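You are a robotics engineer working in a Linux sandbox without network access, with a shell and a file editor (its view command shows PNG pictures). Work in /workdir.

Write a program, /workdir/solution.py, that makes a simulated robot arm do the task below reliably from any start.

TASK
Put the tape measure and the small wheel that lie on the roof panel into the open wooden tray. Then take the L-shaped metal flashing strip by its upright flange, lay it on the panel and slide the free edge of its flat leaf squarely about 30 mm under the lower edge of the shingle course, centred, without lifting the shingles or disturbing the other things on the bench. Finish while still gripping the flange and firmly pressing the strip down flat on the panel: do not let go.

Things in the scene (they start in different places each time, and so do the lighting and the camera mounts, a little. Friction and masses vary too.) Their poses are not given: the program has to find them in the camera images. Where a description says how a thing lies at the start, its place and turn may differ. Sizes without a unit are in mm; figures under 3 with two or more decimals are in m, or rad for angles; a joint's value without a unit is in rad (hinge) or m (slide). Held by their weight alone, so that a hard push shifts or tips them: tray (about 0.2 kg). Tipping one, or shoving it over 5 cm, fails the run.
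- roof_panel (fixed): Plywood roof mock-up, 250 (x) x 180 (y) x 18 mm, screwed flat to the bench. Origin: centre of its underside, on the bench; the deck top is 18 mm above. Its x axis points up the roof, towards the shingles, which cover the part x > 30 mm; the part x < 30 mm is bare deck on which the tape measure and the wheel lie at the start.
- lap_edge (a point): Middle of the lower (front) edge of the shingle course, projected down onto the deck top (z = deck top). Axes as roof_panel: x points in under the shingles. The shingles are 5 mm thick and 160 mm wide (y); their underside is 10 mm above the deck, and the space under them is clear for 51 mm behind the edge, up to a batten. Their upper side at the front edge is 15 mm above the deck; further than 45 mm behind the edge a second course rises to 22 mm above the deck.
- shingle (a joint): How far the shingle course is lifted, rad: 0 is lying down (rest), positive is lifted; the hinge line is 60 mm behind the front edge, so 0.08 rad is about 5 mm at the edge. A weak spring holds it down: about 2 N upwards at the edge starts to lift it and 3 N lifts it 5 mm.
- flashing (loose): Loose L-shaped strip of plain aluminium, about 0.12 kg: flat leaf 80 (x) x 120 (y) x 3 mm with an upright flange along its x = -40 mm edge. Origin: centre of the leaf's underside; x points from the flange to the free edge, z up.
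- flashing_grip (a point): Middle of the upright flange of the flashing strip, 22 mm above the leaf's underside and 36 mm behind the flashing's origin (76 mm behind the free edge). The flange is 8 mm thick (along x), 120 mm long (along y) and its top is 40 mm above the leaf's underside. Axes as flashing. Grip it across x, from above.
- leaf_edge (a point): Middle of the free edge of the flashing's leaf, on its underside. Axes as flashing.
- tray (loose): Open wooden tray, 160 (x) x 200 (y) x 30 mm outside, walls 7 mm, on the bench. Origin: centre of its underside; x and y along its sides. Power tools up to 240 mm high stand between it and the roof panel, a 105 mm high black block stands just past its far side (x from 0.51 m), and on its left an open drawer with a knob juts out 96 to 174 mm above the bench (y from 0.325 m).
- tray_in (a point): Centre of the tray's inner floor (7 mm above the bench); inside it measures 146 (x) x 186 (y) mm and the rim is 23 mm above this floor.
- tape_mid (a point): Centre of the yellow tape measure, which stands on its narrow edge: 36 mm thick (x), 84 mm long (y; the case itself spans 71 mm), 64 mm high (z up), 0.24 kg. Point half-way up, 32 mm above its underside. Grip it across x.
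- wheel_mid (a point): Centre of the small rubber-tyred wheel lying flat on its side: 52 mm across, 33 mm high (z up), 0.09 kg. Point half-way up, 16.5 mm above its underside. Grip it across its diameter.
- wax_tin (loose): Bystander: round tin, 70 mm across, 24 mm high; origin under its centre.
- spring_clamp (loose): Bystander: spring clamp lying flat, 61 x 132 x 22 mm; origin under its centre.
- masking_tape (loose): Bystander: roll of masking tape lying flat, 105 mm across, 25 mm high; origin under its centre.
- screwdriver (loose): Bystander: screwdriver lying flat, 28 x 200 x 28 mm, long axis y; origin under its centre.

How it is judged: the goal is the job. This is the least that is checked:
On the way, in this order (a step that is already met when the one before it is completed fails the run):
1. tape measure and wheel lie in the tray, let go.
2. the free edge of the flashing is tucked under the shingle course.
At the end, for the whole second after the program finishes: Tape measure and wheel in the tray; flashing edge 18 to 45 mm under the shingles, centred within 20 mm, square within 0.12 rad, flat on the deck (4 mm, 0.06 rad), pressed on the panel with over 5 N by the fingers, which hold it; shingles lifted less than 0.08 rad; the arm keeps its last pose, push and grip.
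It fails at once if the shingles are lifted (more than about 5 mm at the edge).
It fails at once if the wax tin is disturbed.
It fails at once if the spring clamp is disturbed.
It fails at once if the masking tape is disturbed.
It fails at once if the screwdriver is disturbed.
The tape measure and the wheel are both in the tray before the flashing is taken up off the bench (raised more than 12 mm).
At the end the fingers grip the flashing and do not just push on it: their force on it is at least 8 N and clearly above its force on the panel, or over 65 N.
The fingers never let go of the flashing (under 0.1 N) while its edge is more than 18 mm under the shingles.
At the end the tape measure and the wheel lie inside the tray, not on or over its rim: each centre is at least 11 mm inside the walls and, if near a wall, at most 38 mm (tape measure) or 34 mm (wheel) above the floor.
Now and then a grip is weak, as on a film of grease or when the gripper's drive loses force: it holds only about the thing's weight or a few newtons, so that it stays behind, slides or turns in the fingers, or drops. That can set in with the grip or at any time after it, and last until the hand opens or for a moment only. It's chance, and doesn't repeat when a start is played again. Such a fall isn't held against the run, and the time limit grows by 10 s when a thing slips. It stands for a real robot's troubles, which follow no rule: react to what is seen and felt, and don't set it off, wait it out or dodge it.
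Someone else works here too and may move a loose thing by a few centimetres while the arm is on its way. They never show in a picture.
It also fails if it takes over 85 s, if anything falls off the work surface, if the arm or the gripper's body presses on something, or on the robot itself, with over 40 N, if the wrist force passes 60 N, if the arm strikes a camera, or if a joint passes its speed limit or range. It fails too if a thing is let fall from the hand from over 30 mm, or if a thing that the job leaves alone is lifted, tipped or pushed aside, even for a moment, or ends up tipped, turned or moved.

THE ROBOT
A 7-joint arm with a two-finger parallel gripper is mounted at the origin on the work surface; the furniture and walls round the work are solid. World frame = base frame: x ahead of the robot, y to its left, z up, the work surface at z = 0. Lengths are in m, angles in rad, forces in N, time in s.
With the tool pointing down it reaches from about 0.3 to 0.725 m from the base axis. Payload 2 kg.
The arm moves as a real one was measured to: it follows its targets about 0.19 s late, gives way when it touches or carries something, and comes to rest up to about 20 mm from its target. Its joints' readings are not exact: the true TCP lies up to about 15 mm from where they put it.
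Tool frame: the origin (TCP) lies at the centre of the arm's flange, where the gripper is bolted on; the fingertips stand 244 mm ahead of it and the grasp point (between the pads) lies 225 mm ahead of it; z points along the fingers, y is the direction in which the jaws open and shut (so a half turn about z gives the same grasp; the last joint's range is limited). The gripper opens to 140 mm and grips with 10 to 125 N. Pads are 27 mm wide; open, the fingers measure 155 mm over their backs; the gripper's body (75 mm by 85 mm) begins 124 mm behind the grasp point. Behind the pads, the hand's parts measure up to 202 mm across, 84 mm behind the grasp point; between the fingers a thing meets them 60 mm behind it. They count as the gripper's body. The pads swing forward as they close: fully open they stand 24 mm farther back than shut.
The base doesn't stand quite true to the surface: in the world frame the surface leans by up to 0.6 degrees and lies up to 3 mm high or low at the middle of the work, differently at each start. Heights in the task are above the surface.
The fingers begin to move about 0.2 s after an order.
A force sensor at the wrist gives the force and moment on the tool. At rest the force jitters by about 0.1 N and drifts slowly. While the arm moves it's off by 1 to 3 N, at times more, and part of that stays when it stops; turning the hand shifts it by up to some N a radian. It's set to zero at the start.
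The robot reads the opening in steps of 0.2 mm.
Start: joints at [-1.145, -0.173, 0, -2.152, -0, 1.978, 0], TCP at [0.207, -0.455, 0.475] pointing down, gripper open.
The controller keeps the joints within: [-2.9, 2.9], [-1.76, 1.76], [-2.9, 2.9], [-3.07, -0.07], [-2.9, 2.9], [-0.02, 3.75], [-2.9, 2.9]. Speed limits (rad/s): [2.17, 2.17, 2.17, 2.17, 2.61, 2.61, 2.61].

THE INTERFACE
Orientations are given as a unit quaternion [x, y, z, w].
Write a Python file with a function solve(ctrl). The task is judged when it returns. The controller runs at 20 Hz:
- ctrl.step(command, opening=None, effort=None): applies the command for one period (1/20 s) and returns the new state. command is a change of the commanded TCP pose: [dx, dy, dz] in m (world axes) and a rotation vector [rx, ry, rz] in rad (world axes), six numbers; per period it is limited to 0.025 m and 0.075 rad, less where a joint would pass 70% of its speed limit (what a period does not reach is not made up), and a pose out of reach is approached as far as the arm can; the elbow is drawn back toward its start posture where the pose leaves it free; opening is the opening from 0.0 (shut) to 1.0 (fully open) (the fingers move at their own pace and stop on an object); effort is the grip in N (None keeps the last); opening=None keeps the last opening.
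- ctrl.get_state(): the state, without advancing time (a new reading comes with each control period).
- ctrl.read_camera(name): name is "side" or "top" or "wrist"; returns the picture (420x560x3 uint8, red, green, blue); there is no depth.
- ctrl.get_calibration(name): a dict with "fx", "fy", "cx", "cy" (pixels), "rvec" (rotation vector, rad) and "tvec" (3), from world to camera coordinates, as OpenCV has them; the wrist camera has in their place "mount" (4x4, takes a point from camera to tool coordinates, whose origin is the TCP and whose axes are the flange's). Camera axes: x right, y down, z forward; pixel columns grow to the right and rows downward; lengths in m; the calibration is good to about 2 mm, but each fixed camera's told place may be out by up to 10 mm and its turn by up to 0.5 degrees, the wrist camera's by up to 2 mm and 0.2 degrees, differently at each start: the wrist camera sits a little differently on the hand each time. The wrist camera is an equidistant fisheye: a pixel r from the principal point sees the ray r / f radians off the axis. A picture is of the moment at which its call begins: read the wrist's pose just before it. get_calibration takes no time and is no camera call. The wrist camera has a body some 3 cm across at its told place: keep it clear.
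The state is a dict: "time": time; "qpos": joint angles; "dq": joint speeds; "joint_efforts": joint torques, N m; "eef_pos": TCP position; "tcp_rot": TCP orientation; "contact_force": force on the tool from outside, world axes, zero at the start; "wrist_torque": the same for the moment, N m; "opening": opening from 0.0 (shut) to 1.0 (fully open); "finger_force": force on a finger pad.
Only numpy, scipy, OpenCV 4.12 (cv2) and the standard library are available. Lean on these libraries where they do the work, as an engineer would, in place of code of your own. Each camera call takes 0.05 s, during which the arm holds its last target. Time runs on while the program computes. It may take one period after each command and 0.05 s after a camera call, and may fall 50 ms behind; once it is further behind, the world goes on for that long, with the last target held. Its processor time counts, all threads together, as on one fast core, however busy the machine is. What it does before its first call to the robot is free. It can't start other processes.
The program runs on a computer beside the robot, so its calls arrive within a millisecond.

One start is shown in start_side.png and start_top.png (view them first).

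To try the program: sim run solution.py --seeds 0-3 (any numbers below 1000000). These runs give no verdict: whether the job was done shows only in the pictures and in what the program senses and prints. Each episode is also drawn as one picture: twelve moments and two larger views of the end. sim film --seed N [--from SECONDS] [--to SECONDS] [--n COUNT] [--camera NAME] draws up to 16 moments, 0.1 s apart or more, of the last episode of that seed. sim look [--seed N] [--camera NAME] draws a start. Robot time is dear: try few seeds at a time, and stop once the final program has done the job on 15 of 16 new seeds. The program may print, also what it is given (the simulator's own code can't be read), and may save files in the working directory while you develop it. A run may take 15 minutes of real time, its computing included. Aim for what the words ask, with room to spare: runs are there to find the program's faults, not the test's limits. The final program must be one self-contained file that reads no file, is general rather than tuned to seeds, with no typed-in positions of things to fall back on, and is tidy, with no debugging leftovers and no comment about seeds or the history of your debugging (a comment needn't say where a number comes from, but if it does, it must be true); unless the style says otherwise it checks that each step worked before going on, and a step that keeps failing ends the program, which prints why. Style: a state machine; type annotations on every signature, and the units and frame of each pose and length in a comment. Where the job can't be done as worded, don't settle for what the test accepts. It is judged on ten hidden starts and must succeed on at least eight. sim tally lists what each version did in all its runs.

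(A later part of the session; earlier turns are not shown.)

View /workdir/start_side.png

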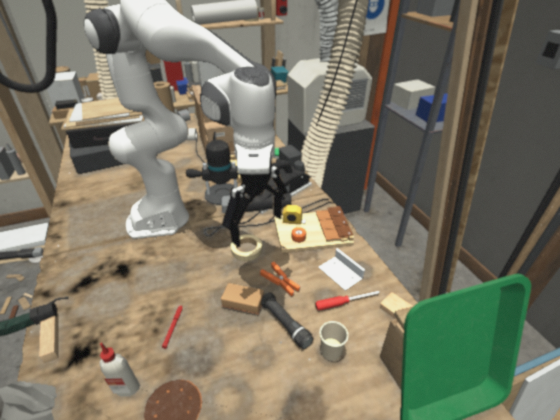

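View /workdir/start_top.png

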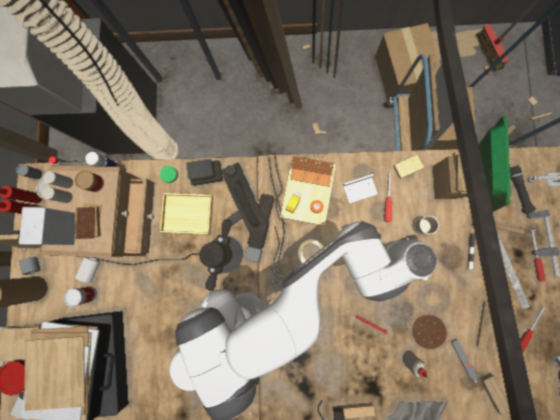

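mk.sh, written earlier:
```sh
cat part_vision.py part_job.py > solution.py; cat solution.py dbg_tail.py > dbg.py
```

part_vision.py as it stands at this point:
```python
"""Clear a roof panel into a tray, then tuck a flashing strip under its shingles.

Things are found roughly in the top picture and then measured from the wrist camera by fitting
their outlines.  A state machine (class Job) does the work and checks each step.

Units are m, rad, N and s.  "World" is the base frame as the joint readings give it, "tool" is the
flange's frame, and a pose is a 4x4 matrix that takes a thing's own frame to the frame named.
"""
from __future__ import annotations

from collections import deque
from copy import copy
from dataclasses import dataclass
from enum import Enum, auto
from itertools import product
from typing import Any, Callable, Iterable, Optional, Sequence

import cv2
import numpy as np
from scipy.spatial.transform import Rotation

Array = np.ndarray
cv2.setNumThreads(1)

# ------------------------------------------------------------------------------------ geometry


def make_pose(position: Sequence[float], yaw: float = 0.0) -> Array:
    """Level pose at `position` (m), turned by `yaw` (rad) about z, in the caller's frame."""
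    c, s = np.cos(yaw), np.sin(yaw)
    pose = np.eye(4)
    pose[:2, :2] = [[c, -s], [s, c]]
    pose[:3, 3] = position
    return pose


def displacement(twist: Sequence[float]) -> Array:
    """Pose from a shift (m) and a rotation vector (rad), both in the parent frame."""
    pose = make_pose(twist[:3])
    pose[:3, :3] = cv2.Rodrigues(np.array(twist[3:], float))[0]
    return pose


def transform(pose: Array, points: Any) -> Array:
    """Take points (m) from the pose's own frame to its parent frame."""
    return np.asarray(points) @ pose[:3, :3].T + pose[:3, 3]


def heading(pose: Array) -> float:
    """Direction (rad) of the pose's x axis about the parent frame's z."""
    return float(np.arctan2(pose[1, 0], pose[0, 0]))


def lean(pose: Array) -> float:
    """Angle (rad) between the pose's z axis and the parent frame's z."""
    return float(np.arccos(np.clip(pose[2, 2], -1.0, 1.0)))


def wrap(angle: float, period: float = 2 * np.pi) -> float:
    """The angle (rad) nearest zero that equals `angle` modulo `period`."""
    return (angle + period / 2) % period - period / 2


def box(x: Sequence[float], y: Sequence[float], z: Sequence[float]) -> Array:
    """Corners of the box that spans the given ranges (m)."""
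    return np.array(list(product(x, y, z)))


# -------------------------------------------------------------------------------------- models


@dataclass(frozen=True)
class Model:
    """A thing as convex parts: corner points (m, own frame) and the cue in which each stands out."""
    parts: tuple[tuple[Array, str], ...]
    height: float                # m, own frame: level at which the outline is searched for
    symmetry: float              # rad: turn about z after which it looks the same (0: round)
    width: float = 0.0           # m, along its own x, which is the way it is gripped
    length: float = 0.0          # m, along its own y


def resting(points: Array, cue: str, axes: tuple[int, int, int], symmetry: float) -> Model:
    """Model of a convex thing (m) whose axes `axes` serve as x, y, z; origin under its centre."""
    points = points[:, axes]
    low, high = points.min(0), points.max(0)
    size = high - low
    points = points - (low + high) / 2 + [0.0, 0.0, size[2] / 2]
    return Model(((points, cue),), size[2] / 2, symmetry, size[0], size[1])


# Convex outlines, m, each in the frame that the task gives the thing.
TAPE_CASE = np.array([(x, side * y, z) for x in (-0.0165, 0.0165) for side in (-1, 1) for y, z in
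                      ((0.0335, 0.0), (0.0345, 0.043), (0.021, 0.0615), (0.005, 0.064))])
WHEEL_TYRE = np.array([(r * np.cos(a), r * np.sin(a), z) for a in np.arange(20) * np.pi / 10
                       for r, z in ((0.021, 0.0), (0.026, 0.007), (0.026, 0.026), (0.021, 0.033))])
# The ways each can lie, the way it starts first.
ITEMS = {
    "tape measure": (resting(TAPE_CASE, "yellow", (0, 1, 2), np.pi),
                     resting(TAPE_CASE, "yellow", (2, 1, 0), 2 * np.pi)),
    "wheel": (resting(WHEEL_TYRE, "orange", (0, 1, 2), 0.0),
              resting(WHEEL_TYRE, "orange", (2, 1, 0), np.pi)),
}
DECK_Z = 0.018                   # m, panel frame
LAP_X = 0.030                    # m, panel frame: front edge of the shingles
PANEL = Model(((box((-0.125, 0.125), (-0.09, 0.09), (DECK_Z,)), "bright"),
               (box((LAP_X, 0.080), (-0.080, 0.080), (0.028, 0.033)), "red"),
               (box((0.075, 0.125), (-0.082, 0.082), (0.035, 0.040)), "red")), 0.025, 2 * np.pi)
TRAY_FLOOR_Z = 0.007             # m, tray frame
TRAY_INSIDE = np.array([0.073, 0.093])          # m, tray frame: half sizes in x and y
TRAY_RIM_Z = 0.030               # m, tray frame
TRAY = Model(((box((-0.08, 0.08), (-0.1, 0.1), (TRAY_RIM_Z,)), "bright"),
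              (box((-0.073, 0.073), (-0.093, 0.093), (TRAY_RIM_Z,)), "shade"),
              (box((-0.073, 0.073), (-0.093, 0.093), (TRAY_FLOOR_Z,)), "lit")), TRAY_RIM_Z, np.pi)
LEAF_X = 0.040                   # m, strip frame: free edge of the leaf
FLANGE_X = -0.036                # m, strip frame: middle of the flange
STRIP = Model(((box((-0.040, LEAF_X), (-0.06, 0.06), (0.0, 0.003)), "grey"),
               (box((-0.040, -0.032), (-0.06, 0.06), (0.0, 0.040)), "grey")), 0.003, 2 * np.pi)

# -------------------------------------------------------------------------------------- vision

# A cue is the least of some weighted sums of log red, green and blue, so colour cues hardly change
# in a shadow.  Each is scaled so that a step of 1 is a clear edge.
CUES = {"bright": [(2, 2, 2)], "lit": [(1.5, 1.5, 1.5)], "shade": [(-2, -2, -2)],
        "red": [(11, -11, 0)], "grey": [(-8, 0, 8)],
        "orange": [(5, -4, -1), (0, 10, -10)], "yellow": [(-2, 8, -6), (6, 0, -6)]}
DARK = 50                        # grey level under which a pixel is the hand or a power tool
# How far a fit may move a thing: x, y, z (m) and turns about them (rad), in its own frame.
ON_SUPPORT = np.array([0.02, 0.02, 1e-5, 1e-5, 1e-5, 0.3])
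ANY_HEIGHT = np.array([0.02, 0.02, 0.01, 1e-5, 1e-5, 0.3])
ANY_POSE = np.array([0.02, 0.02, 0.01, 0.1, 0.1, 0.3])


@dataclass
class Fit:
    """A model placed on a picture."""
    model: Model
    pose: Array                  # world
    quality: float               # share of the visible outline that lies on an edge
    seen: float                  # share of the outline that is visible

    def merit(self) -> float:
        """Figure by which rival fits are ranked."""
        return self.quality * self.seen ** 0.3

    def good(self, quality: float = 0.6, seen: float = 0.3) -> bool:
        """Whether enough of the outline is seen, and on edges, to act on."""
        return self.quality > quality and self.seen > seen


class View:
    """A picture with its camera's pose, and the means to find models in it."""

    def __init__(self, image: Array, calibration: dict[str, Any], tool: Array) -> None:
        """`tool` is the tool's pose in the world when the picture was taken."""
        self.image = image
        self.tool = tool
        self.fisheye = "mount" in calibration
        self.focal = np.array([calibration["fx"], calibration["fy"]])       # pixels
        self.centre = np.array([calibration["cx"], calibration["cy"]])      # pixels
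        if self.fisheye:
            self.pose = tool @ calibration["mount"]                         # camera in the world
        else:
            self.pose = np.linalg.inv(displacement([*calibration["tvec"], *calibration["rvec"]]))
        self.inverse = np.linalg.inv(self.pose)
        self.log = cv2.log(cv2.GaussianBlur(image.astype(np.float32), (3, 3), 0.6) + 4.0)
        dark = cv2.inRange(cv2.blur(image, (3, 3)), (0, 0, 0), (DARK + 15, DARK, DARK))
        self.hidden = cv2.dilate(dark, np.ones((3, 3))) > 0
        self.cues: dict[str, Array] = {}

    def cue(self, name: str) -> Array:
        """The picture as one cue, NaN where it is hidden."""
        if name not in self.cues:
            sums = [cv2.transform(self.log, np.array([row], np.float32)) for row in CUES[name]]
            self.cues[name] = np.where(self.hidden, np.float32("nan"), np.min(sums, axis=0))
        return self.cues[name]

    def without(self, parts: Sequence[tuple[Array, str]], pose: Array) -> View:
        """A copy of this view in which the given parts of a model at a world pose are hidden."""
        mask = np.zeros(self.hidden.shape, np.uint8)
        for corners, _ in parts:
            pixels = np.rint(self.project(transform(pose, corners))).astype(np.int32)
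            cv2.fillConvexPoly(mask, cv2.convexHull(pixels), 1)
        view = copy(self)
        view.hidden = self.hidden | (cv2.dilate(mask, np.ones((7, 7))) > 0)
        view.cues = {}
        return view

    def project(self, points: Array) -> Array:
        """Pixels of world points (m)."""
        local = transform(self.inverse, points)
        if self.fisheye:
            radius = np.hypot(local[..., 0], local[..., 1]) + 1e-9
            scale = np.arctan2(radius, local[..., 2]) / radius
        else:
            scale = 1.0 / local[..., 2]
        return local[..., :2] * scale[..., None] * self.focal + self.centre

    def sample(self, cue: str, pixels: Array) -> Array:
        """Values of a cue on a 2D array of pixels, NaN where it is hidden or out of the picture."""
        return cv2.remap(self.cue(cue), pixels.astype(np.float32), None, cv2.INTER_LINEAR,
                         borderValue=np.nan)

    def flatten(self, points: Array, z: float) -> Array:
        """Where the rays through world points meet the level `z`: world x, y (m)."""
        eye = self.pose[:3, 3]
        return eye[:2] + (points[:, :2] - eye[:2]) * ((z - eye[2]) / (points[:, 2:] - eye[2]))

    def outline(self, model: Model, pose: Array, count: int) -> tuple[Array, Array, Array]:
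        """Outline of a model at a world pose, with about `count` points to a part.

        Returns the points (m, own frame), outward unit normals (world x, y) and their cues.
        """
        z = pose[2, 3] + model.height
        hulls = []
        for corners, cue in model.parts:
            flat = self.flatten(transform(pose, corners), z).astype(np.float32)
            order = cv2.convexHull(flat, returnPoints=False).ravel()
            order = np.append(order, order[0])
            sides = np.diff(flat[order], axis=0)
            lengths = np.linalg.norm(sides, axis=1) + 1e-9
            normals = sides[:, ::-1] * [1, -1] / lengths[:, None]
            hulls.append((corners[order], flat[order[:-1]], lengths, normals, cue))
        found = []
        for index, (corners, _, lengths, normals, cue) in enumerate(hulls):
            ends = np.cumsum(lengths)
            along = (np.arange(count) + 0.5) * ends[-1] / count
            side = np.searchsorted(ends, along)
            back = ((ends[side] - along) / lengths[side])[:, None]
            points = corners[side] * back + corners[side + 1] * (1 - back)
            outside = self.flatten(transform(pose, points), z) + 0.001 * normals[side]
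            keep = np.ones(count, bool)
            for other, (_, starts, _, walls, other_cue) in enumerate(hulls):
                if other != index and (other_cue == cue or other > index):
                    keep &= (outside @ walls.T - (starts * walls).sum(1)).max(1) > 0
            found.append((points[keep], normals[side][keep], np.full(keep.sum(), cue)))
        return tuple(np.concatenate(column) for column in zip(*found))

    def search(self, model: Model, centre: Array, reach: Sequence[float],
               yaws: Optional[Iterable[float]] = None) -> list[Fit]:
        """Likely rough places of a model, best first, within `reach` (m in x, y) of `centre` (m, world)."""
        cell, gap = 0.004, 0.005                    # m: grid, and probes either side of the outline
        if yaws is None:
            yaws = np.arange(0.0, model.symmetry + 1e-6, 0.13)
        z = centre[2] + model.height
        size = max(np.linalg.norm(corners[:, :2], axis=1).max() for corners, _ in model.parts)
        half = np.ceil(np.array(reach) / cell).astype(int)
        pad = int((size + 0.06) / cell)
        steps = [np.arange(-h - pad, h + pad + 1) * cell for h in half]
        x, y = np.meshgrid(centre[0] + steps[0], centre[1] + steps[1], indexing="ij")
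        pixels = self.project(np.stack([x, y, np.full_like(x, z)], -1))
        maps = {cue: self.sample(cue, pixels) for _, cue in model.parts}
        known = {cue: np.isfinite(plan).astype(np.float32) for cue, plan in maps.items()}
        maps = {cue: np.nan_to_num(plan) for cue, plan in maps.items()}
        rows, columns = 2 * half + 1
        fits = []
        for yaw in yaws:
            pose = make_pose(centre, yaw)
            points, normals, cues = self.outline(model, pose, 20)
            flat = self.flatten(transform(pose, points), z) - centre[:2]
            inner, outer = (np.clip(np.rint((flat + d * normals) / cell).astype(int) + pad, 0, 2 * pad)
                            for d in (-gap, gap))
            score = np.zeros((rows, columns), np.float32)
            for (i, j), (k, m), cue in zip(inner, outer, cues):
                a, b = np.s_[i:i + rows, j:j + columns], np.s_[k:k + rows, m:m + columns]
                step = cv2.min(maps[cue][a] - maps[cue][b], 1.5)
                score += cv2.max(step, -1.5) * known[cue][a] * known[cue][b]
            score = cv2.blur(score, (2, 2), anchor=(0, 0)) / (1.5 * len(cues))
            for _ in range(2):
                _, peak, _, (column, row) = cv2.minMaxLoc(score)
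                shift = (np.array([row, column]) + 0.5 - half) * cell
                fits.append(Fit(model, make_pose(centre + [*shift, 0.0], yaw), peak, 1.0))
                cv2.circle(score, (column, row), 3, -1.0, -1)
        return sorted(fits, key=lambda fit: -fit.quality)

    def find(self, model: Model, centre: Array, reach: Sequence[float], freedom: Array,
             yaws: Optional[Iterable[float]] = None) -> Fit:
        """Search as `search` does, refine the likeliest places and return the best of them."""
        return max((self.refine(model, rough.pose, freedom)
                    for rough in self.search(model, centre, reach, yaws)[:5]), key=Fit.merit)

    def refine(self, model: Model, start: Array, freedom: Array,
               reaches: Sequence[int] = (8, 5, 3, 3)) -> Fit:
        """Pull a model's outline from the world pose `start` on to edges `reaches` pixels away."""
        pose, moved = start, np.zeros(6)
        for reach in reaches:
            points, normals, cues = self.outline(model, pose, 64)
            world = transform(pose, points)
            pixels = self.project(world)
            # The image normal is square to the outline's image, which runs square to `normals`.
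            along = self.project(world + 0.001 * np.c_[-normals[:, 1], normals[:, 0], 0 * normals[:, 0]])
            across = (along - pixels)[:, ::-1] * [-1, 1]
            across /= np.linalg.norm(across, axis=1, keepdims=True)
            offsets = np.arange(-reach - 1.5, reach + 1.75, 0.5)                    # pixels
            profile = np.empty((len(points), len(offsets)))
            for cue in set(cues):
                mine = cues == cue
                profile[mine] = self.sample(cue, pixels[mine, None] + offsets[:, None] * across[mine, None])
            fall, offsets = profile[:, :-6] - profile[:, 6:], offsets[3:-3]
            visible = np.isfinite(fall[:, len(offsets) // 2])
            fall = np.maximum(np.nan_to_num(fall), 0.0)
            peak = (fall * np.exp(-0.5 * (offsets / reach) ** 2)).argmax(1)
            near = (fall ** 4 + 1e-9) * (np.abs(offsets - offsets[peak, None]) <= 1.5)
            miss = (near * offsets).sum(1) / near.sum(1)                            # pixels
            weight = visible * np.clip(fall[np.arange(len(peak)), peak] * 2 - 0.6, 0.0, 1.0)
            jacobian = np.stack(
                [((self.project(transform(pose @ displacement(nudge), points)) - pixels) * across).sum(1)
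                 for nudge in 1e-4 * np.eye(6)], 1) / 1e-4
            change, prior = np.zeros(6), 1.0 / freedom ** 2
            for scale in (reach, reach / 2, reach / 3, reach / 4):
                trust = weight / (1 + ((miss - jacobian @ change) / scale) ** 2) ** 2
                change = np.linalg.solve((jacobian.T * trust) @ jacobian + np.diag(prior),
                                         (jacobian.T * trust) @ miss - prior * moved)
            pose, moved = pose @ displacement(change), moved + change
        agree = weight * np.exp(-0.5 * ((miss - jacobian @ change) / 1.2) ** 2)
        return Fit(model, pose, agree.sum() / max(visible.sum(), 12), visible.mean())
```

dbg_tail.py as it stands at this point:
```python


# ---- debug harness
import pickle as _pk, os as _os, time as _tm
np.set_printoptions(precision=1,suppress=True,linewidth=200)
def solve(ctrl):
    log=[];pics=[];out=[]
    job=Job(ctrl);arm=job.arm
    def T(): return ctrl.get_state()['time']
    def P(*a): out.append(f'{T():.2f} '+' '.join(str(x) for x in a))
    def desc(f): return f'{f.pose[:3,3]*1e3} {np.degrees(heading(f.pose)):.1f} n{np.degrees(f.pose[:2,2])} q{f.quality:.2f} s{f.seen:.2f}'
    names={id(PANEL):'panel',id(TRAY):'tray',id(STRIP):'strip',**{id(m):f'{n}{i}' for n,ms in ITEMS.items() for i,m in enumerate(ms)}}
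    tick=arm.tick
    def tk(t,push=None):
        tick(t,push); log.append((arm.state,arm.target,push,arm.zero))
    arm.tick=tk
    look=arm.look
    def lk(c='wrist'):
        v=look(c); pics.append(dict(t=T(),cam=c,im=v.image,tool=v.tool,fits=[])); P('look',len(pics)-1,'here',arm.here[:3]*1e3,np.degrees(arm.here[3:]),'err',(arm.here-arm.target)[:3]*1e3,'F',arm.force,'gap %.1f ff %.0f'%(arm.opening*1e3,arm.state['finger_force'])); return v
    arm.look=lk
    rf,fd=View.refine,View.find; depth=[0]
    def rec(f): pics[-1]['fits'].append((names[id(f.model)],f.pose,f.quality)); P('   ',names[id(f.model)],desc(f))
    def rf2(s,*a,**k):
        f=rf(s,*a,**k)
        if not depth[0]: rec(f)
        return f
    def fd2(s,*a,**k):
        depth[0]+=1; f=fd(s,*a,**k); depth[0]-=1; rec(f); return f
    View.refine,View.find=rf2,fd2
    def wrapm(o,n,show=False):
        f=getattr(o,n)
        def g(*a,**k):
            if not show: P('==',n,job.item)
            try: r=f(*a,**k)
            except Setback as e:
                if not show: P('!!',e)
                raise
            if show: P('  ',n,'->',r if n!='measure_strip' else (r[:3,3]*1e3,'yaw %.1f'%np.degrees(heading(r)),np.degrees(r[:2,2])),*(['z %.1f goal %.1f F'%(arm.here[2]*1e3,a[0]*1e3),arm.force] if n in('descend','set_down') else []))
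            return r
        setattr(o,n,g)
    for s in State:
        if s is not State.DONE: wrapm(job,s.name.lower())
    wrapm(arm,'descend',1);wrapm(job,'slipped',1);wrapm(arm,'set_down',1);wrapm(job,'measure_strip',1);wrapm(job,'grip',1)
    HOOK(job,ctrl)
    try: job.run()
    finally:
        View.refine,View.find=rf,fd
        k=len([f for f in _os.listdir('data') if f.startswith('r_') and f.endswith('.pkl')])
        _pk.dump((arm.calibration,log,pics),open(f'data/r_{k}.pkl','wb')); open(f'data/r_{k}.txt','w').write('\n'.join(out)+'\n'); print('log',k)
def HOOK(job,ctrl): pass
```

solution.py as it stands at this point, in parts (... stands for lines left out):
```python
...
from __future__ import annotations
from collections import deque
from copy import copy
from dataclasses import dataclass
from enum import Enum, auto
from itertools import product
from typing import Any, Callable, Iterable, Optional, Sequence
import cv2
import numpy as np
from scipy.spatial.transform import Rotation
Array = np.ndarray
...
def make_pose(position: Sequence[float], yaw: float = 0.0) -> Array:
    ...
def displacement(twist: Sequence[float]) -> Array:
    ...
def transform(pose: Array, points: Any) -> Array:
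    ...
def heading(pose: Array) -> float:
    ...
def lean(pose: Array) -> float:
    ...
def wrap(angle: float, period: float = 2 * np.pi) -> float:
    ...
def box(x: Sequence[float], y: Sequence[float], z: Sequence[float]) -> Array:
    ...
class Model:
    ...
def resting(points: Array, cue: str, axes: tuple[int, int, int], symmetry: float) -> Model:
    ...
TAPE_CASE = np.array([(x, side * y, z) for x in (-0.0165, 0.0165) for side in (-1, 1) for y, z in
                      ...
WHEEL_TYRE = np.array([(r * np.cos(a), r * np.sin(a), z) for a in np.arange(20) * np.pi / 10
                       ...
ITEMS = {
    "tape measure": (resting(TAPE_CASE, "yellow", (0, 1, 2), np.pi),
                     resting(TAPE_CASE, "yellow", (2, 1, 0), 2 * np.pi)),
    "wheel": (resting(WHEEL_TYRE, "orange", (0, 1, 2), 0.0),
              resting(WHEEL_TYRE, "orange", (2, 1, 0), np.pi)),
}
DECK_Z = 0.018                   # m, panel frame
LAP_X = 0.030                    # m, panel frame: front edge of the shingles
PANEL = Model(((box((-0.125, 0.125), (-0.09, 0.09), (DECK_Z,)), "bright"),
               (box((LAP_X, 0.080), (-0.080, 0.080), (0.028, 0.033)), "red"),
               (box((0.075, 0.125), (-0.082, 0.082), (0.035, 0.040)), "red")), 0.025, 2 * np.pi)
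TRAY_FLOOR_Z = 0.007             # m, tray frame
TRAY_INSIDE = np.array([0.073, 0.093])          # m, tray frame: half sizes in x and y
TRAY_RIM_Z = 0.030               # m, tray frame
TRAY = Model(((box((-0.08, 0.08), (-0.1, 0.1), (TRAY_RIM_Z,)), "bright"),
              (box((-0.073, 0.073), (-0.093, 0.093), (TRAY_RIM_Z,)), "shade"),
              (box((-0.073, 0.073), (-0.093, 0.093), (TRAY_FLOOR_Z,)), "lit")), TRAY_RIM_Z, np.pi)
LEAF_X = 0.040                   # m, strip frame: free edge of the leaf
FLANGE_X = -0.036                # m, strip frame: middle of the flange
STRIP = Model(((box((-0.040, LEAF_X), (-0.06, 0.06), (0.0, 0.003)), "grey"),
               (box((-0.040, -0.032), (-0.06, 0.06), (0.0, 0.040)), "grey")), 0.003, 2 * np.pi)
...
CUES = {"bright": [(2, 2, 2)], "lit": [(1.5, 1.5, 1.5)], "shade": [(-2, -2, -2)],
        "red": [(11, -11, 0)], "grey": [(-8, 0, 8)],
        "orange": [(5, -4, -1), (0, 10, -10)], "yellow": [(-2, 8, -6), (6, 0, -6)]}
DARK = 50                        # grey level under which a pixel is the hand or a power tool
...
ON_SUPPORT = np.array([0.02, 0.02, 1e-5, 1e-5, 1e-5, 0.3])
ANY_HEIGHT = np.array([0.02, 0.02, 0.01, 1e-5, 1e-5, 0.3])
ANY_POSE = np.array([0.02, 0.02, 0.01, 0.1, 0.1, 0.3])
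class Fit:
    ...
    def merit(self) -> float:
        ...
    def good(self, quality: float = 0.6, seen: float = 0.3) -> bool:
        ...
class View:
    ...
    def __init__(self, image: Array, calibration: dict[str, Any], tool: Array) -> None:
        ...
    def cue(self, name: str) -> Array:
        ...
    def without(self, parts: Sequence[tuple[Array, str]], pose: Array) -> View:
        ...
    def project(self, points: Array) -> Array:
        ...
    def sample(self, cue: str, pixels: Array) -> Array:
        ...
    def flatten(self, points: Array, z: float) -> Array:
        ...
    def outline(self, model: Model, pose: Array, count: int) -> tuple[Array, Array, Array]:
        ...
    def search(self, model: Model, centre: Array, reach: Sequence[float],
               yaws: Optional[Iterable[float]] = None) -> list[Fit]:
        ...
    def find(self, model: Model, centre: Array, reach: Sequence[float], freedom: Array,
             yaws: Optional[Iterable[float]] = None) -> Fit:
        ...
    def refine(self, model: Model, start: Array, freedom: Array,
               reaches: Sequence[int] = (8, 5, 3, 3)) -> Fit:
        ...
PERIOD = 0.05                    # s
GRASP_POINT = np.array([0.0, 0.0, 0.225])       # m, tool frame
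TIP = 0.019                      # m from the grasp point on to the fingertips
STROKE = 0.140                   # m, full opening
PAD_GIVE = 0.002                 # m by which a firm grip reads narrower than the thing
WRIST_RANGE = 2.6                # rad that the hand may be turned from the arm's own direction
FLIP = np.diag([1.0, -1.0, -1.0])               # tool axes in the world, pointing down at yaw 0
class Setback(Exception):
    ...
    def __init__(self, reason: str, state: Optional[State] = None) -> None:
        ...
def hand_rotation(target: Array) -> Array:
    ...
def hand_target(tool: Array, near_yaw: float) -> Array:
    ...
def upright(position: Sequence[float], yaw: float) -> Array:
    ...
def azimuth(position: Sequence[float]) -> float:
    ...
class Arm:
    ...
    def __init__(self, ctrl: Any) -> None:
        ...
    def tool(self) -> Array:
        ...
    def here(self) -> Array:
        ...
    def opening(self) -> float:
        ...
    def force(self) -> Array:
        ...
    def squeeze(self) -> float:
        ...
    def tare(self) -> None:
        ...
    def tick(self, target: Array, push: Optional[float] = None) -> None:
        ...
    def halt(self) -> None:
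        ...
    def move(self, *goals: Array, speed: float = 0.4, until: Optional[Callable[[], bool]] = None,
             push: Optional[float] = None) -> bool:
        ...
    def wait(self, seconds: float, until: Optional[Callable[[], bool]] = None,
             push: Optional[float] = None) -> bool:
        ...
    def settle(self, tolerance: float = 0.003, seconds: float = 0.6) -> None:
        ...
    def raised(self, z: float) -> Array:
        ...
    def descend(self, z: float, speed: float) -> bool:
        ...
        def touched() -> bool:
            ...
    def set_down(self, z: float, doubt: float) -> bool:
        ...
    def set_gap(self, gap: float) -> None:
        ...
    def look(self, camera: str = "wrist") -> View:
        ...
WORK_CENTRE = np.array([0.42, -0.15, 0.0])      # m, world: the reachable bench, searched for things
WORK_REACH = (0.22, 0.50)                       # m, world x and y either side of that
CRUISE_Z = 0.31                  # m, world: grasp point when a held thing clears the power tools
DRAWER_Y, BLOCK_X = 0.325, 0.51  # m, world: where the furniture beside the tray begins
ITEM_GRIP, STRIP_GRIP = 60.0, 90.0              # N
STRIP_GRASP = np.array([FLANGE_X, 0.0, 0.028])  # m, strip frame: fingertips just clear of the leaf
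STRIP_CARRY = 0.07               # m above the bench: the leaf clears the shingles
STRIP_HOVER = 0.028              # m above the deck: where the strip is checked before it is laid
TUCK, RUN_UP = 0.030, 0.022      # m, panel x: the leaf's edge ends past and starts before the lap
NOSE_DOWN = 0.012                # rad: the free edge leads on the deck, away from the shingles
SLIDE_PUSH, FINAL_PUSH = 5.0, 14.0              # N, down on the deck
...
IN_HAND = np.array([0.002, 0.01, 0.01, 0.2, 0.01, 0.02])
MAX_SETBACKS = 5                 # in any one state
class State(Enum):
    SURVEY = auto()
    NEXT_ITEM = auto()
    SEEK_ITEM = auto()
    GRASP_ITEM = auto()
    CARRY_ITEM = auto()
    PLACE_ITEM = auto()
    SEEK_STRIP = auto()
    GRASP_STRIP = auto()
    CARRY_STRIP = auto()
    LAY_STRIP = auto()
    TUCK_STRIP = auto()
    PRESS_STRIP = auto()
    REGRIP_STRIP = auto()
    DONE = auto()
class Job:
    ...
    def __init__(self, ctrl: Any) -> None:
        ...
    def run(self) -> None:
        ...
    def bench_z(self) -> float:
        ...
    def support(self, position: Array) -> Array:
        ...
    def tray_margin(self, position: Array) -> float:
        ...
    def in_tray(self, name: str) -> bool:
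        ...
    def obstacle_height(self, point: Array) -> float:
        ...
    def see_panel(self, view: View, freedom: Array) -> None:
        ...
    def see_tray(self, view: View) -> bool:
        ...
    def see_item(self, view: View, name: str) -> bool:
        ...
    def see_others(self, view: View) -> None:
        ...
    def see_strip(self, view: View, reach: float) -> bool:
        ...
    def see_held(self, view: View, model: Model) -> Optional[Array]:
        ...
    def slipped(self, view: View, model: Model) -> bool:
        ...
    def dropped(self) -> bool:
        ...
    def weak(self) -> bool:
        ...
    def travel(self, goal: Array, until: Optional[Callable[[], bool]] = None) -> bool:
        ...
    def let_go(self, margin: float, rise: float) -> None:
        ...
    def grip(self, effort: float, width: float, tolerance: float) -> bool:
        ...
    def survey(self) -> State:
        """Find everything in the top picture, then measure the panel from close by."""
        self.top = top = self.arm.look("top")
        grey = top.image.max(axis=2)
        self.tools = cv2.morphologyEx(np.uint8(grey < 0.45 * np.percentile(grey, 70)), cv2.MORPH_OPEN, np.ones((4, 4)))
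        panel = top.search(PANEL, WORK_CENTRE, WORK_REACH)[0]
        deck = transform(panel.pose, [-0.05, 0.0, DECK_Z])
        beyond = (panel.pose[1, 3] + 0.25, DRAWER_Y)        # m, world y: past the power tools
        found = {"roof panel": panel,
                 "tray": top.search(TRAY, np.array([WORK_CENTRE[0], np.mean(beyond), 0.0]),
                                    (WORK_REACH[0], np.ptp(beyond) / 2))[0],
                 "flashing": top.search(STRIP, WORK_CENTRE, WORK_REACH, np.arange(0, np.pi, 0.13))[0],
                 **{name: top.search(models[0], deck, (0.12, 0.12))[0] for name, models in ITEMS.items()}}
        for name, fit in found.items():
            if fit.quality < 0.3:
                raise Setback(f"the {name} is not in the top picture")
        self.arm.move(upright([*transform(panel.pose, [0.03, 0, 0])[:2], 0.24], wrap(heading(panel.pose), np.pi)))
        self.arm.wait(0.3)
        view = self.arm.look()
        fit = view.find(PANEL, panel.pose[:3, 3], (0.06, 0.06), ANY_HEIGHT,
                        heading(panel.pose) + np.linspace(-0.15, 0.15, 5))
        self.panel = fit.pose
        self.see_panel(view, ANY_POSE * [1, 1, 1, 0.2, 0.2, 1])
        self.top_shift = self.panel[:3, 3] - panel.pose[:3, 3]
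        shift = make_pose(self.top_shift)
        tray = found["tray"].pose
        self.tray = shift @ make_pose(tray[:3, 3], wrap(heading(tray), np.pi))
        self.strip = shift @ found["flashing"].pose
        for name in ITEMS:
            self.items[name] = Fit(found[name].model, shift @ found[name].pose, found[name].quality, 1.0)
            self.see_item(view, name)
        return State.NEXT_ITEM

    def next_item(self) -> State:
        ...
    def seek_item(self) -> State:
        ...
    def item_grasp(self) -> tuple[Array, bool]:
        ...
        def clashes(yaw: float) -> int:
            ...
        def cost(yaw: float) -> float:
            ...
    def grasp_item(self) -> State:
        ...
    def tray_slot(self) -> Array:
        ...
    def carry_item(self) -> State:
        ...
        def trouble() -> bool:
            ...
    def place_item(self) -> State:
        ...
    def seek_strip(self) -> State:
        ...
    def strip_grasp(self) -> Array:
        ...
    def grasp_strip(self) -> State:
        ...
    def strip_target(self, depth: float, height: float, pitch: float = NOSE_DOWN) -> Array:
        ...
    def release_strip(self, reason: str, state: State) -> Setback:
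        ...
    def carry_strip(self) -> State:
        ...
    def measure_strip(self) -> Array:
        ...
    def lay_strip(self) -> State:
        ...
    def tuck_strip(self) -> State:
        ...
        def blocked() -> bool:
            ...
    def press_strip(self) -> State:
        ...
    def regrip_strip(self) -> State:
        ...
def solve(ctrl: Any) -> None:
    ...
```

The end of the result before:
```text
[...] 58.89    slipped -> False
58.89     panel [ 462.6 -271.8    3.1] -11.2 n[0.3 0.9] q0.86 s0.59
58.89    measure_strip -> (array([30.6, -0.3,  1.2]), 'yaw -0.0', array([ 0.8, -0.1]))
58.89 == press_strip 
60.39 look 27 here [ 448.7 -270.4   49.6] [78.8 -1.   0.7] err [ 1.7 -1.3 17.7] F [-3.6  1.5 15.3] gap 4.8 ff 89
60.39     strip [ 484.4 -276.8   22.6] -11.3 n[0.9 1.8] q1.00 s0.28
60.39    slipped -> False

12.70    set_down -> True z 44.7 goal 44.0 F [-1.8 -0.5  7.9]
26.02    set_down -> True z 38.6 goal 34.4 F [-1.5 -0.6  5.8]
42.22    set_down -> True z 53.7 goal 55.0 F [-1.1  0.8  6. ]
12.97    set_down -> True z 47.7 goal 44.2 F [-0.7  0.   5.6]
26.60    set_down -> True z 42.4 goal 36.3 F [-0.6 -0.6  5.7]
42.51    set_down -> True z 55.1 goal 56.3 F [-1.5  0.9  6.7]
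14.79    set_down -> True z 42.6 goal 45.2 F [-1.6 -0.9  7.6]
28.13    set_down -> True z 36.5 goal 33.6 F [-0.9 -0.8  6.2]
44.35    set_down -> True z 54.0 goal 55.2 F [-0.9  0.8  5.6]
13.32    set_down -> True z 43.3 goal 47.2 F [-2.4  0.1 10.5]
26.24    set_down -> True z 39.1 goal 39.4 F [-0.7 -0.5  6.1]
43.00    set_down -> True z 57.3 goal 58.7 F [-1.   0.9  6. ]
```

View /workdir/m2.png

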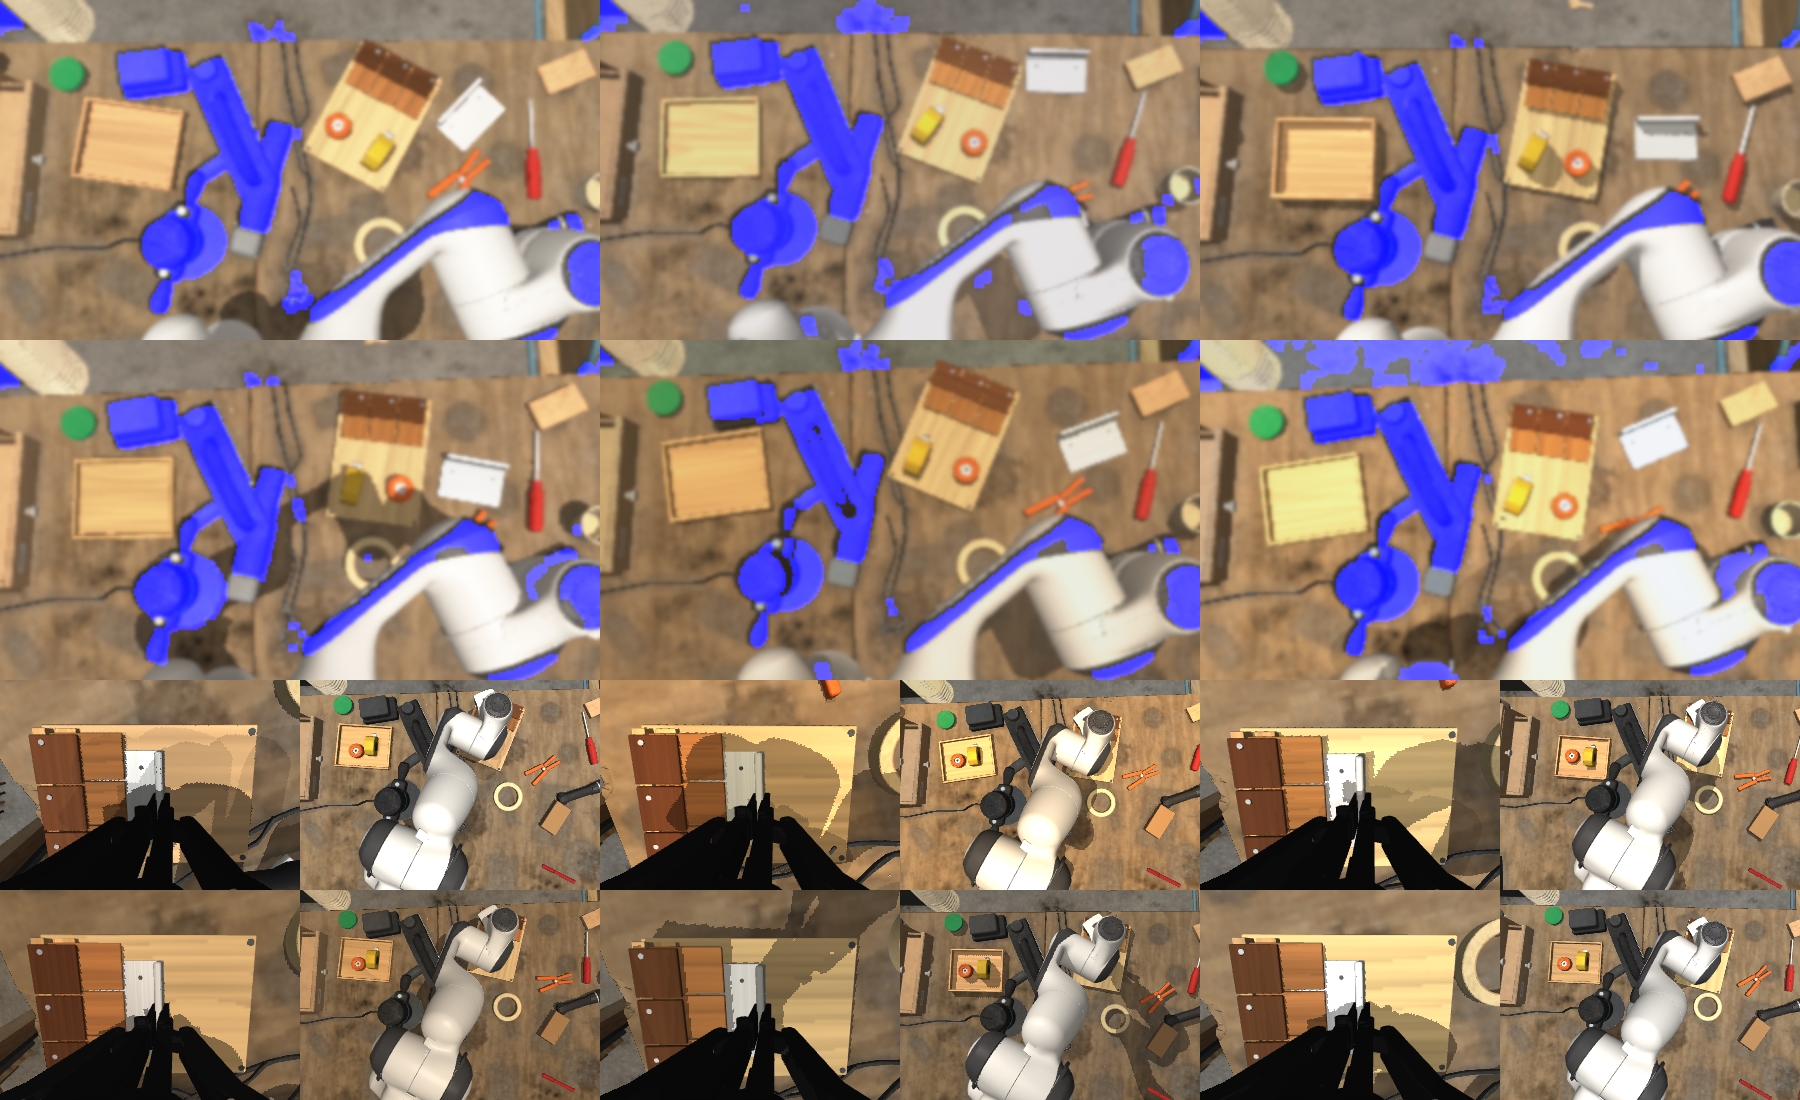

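```bash
cd /workdir; cat > tm.py <<'E'
import pickle,sys,importlib
from solution import *
ims=[]
for k,js in ((10,(3,6,10,16,17,26)),(1,(1,2,3)),(0,(1,11,12))):
    cal,log,pics=pickle.load(open(f'data/r_{k}.pkl','rb'))
    for j in js:
        p=pics[j]; v=View(p['im'],cal['wrist'],p['tool']); o=(255*(p['im'][...,::-1]/255)**.6).astype('u1')
        cs,_=cv2.findContours(v.hidden.astype('u1'),cv2.RETR_LIST,cv2.CHAIN_APPROX_NONE); cv2.drawContours(o,cs,-1,(0,255,0),1); ims.append(o)
        print(k,j,p['im'][250,240],p['im'][240,262],p['im'][380,280])
cv2.imwrite('m1.png',np.vstack([np.hstack(ims[i:i+3]) for i in range(0,12,3)]))
for s in range(24):
    im=cv2.blur(cv2.imread(f'data/wr{s}.png'),(5,5))[...,::-1]; print(s,im[250,130],im[255,372],im[300,420],im[380,280])
E
python3 tm.py
```

View /workdir/m1.png

```text
10 3 [174 150  84] [176 152  84] [39 33 27]
10 6 [176 150  83] [180 154  88] [26 22 22]
10 10 [224 221 215] [224 223 223] [31 26 24]
10 16 [232 232 232] [121 117 114] [28 24 26]
10 17 [64 59 57] [74 68 62] [30 26 24]
10 26 [60 58 54] [67 61 57] [16 12 13]
1 1 [125  82  59] [129  87  63] [16 19 14]
1 2 [226 196 113] [162 135  73] [12 19 13]
1 3 [159 134  71] [161 134  73] [ 6 12 13]
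0 1 [106  74  54] [96 70 49] [22 22 27]
0 11 [224 200 163] [147  86  61] [23 27 28]
0 12 [154 151 148] [149 147 145] [21 20 21]
0 [21 21 22] [21 22 23] [23 23 24] [21 21 23]
1 [17 17 16] [70 59 50] [52 47 43] [19 19 19]
2 [19 19 21] [15 13 16] [22 22 23] [15 15 17]
3 [22 22 24] [22 23 25] [24 24 26] [22 22 24]
4 [25 22 20] [47 36 31] [39 37 35] [22 19 20]
5 [13 14 13] [11 10 11] [20 19 21] [11 11 13]
6 [11 12 11] [11 10 12] [20 20 22] [ 9  9 10]
7 [12 12 14] [12 13 14] [15 16 17] [12 13 14]
8 [14 13 14] [13 13 14] [21 19 22] [11 11 13]
9 [44 37 32] [61 49 42] [46 43 42] [22 19 18]
10 [20 19 19] [18 18 20] [24 23 24] [19 18 19]
11 [29 29 29] [18 18 18] [27 25 27] [21 20 22]
12 [15 15 17] [14 15 16] [23 23 24] [15 15 16]
13 [44 39 36] [60 51 48] [42 41 40] [25 24 26]
14 [29 25 24] [66 55 51] [48 43 40] [26 22 22]
15 [44 38 32] [51 41 34] [38 35 34] [21 18 15]
16 [34 29 25] [64 52 42] [51 46 42] [27 21 20]
17 [17 17 18] [17 17 19] [25 25 26] [17 17 18]
18 [18 18 19] [18 19 20] [22 22 23] [18 18 19]
19 [21 20 20] [16 17 18] [23 24 25] [15 15 17]
20 [37 33 30] [45 40 38] [49 46 50] [25 24 24]
21 [15 15 17] [11 11 13] [21 20 23] [14 14 15]
22 [12 10 11] [11 11 12] [17 17 18] [12 11 13]
23 [31 31 33] [20 21 22] [25 23 25] [30 30 31]
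```

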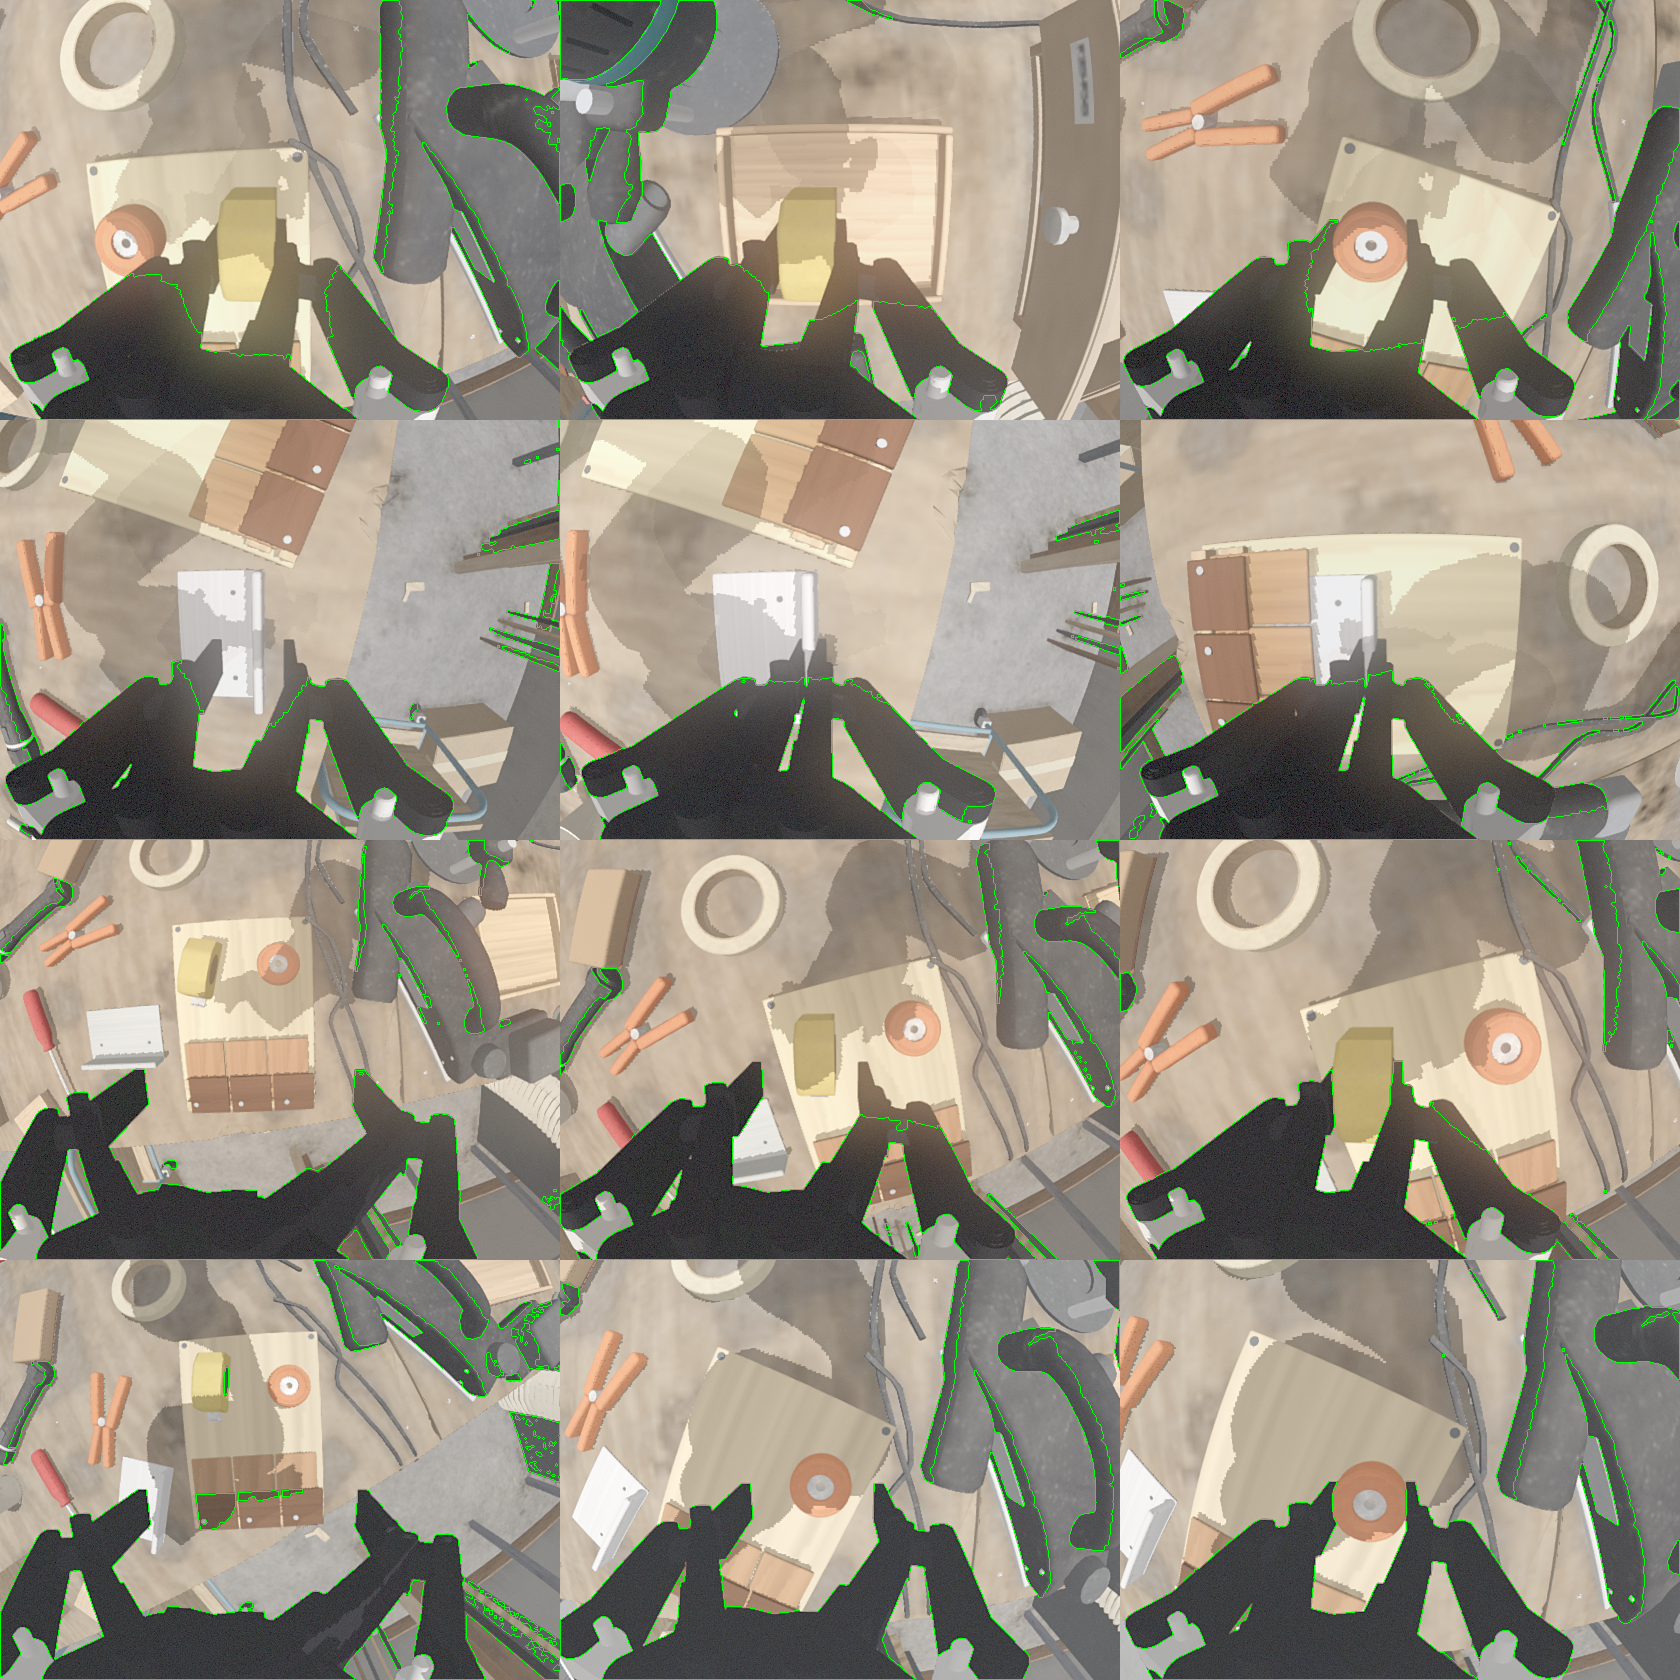

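```bash
cd /workdir; python3 - <<'E'
def rep(a,b):
    global s
    assert s.count(a)==1,(s.count(a),a)
    s=s.replace(a,b)
s=open('part_vision.py').read()
rep('''        dark = cv2.inRange(cv2.blur(image, (3, 3)), (0, 0, 0), (DARK + 15, DARK, DARK))
        self.hidden = cv2.dilate(dark, np.ones((3, 3))) > 0
''','''        red, green, _ = cv2.split(cv2.blur(image, (3, 3)))
        limit = np.full(red.shape, float(DARK), np.float32)
        if self.fisheye:
            # Glare from bright surroundings lightens the hand, which fills the picture's lower part.
            top = int(self.project(transform(tool, FINGERTIP_CORNER))[1]) - 4
            limit[top:] += 0.27 * cv2.blur(green, (71, 71))[top:]
        self.hidden = cv2.dilate(np.uint8((green < limit) & (red < limit + 15)), np.ones((3, 3))) > 0
''')
rep("# How far a fit may","FINGERTIP_CORNER = np.array([-0.0135, 0.0, 0.244])      # m, tool frame: highest in the wrist picture\n# How far a fit may")
open('part_vision.py','w').write(s)
s=open('part_job.py').read()
rep('''        grey = top.image.max(axis=2)
        self.tools = cv2.morphologyEx(np.uint8(grey < 0.45 * np.percentile(grey, 70)), cv2.MORPH_OPEN, np.ones((4, 4)))
''','''        red, _, blue = cv2.split(top.image)
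        dark_grey = (red < 0.7 * np.percentile(red, 70)) & (red < 1.45 * blue)
        self.tools = cv2.morphologyEx(np.uint8(dark_grey), cv2.MORPH_OPEN, np.ones((5, 5)))
''')
open('part_job.py','w').write(s)
E
sh mk.sh
cat > inj.py <<'E'
import sys
open(sys.argv[1],'w').write(open('dbg.py').read()+'''
def HOOK(job,ctrl):
    arm=job.arm; conds=[%s]; n=[0,0.]
    class C:
        def __getattr__(s,k): return getattr(ctrl,k)
        def step(s,c,o,e):
            x,y,z=arm.here[:3]; it=job.item[:1]; yaw=np.degrees(arm.here[3])
            if n[0]==0 and conds and o==0 and arm.state['finger_force']>30 and eval(conds[0]):
                print('inject',conds.pop(0),arm.state['time'],arm.here[:3]*1e3); n[0]=4; n[1]=arm.state['opening']+.03
            if n[0]: n[0]-=1; o=n[1]
            return ctrl.step(c,o,e)
    arm.ctrl=C()
'''%','.join(repr(a) for a in sys.argv[2:]))
E
python3 inj.py ia.py "it=='t' and z>.17" "it=='' and z>.08 and y>-.44"
python3 inj.py ib.py "it=='t' and y>-.2 and z>.25" "it=='' and z>.08 and y>-.40"
python3 inj.py ic.py "it=='w' and y>-.1" "it=='' and z>.08 and y>-.36"
python3 inj.py id.py "it=='w' and y>.1" "it=='' and z>.08 and y>-.42"
sim run ia.py --seeds 13; sim run ib.py --seeds 14; sim run ic.py --seeds 15; sim run id.py --seeds 16
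```

```text
seed 13: stopped at 15.20 s: the arm or the gripper's body pressed on something with over 40 N (15.2 s, 1.57 s of it while the program computed)
  peaks (forces smoothed over 0.04 s; joint_speed as a share of its limit): {'wrist_N': 6.65, 'joint_speed': 0.75}
  printed:
    inject it=='t' and z>.17 8.2167 [ 421.5 -281.1  191.7]
    9.4 s, CARRY_ITEM: the tape measure slipped
    log 13
seed 13 drawn, picture: /workdir/pics/film_18_13.png
1 run
seed 14: ran (32.42 s, 2.22 s of it while the program computed)
  peaks (forces smoothed over 0.04 s; joint_speed as a share of its limit): {'wrist_N': 13.14, 'joint_speed': 0.54}
  printed:
    inject it=='t' and y>-.2 and z>.25 8.5083 [ 418.6 -198.   307.3]
    9.7 s, CARRY_ITEM: the tape measure slipped
    17.0 s, GRASP_ITEM: the fingers were stopped above the tape measure
    21.0 s, GRASP_ITEM: the fingers were stopped above the tape measure
    24.4 s, GRASP_ITEM: the fingers were stopped above the tape measure
    27.7 s, GRASP_ITEM: the fingers were stopped above the tape measure
    31.1 s, GRASP_ITEM: the fingers were stopped above the tape measure
    Giving up: GRASP_ITEM keeps failing.
    log 14
seed 14 drawn, picture: /workdir/pics/film_19_14.png
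1 run
seed 15: ran (56.88 s, 6.12 s of it while the program computed)
  peaks (forces smoothed over 0.04 s; joint_speed as a share of its limit): {'wrist_N': 11.68, 'joint_speed': 0.56}
  printed:
    inject it=='w' and y>-.1 21.3833 [411.  -99.9 313.8]
    22.7 s, CARRY_ITEM: the wheel slipped
    27.3 s, GRASP_ITEM: the wheel is not where it was
    34.3 s, GRASP_ITEM: the wheel is not where it was
    41.4 s, GRASP_ITEM: the wheel is not where it was
    48.5 s, GRASP_ITEM: the wheel is not where it was
    55.5 s, GRASP_ITEM: the wheel is not where it was
    Giving up: GRASP_ITEM keeps failing.
    log 15
seed 15 drawn, picture: /workdir/pics/film_20_15.png
1 run
seed 16: ran (52.03 s, 2.18 s of it while the program computed)
  peaks (forces smoothed over 0.04 s; joint_speed as a share of its limit): {'wrist_N': 15.58, 'joint_speed': 0.5}; upsets: ['tray was moved 20 mm at 11.1 s']
  printed:
    inject it=='w' and y>.1 23.6833 [414.  107.5 308.1]
    25.0 s, CARRY_ITEM: the wheel slipped
    inject it=='' and z>.08 and y>-.42 36.5417 [ 533.8 -417.5  109.5]
    39.2 s, LAY_STRIP: the strip has slipped
    Edge 32 mm under the shingles, -1 mm off centre, -0.000 rad off square; push 14 N, grip 90 N.
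    Done at 50.7 s.
    log 16
seed 16 drawn, picture: /workdir/pics/film_21_16.png
1 run
```

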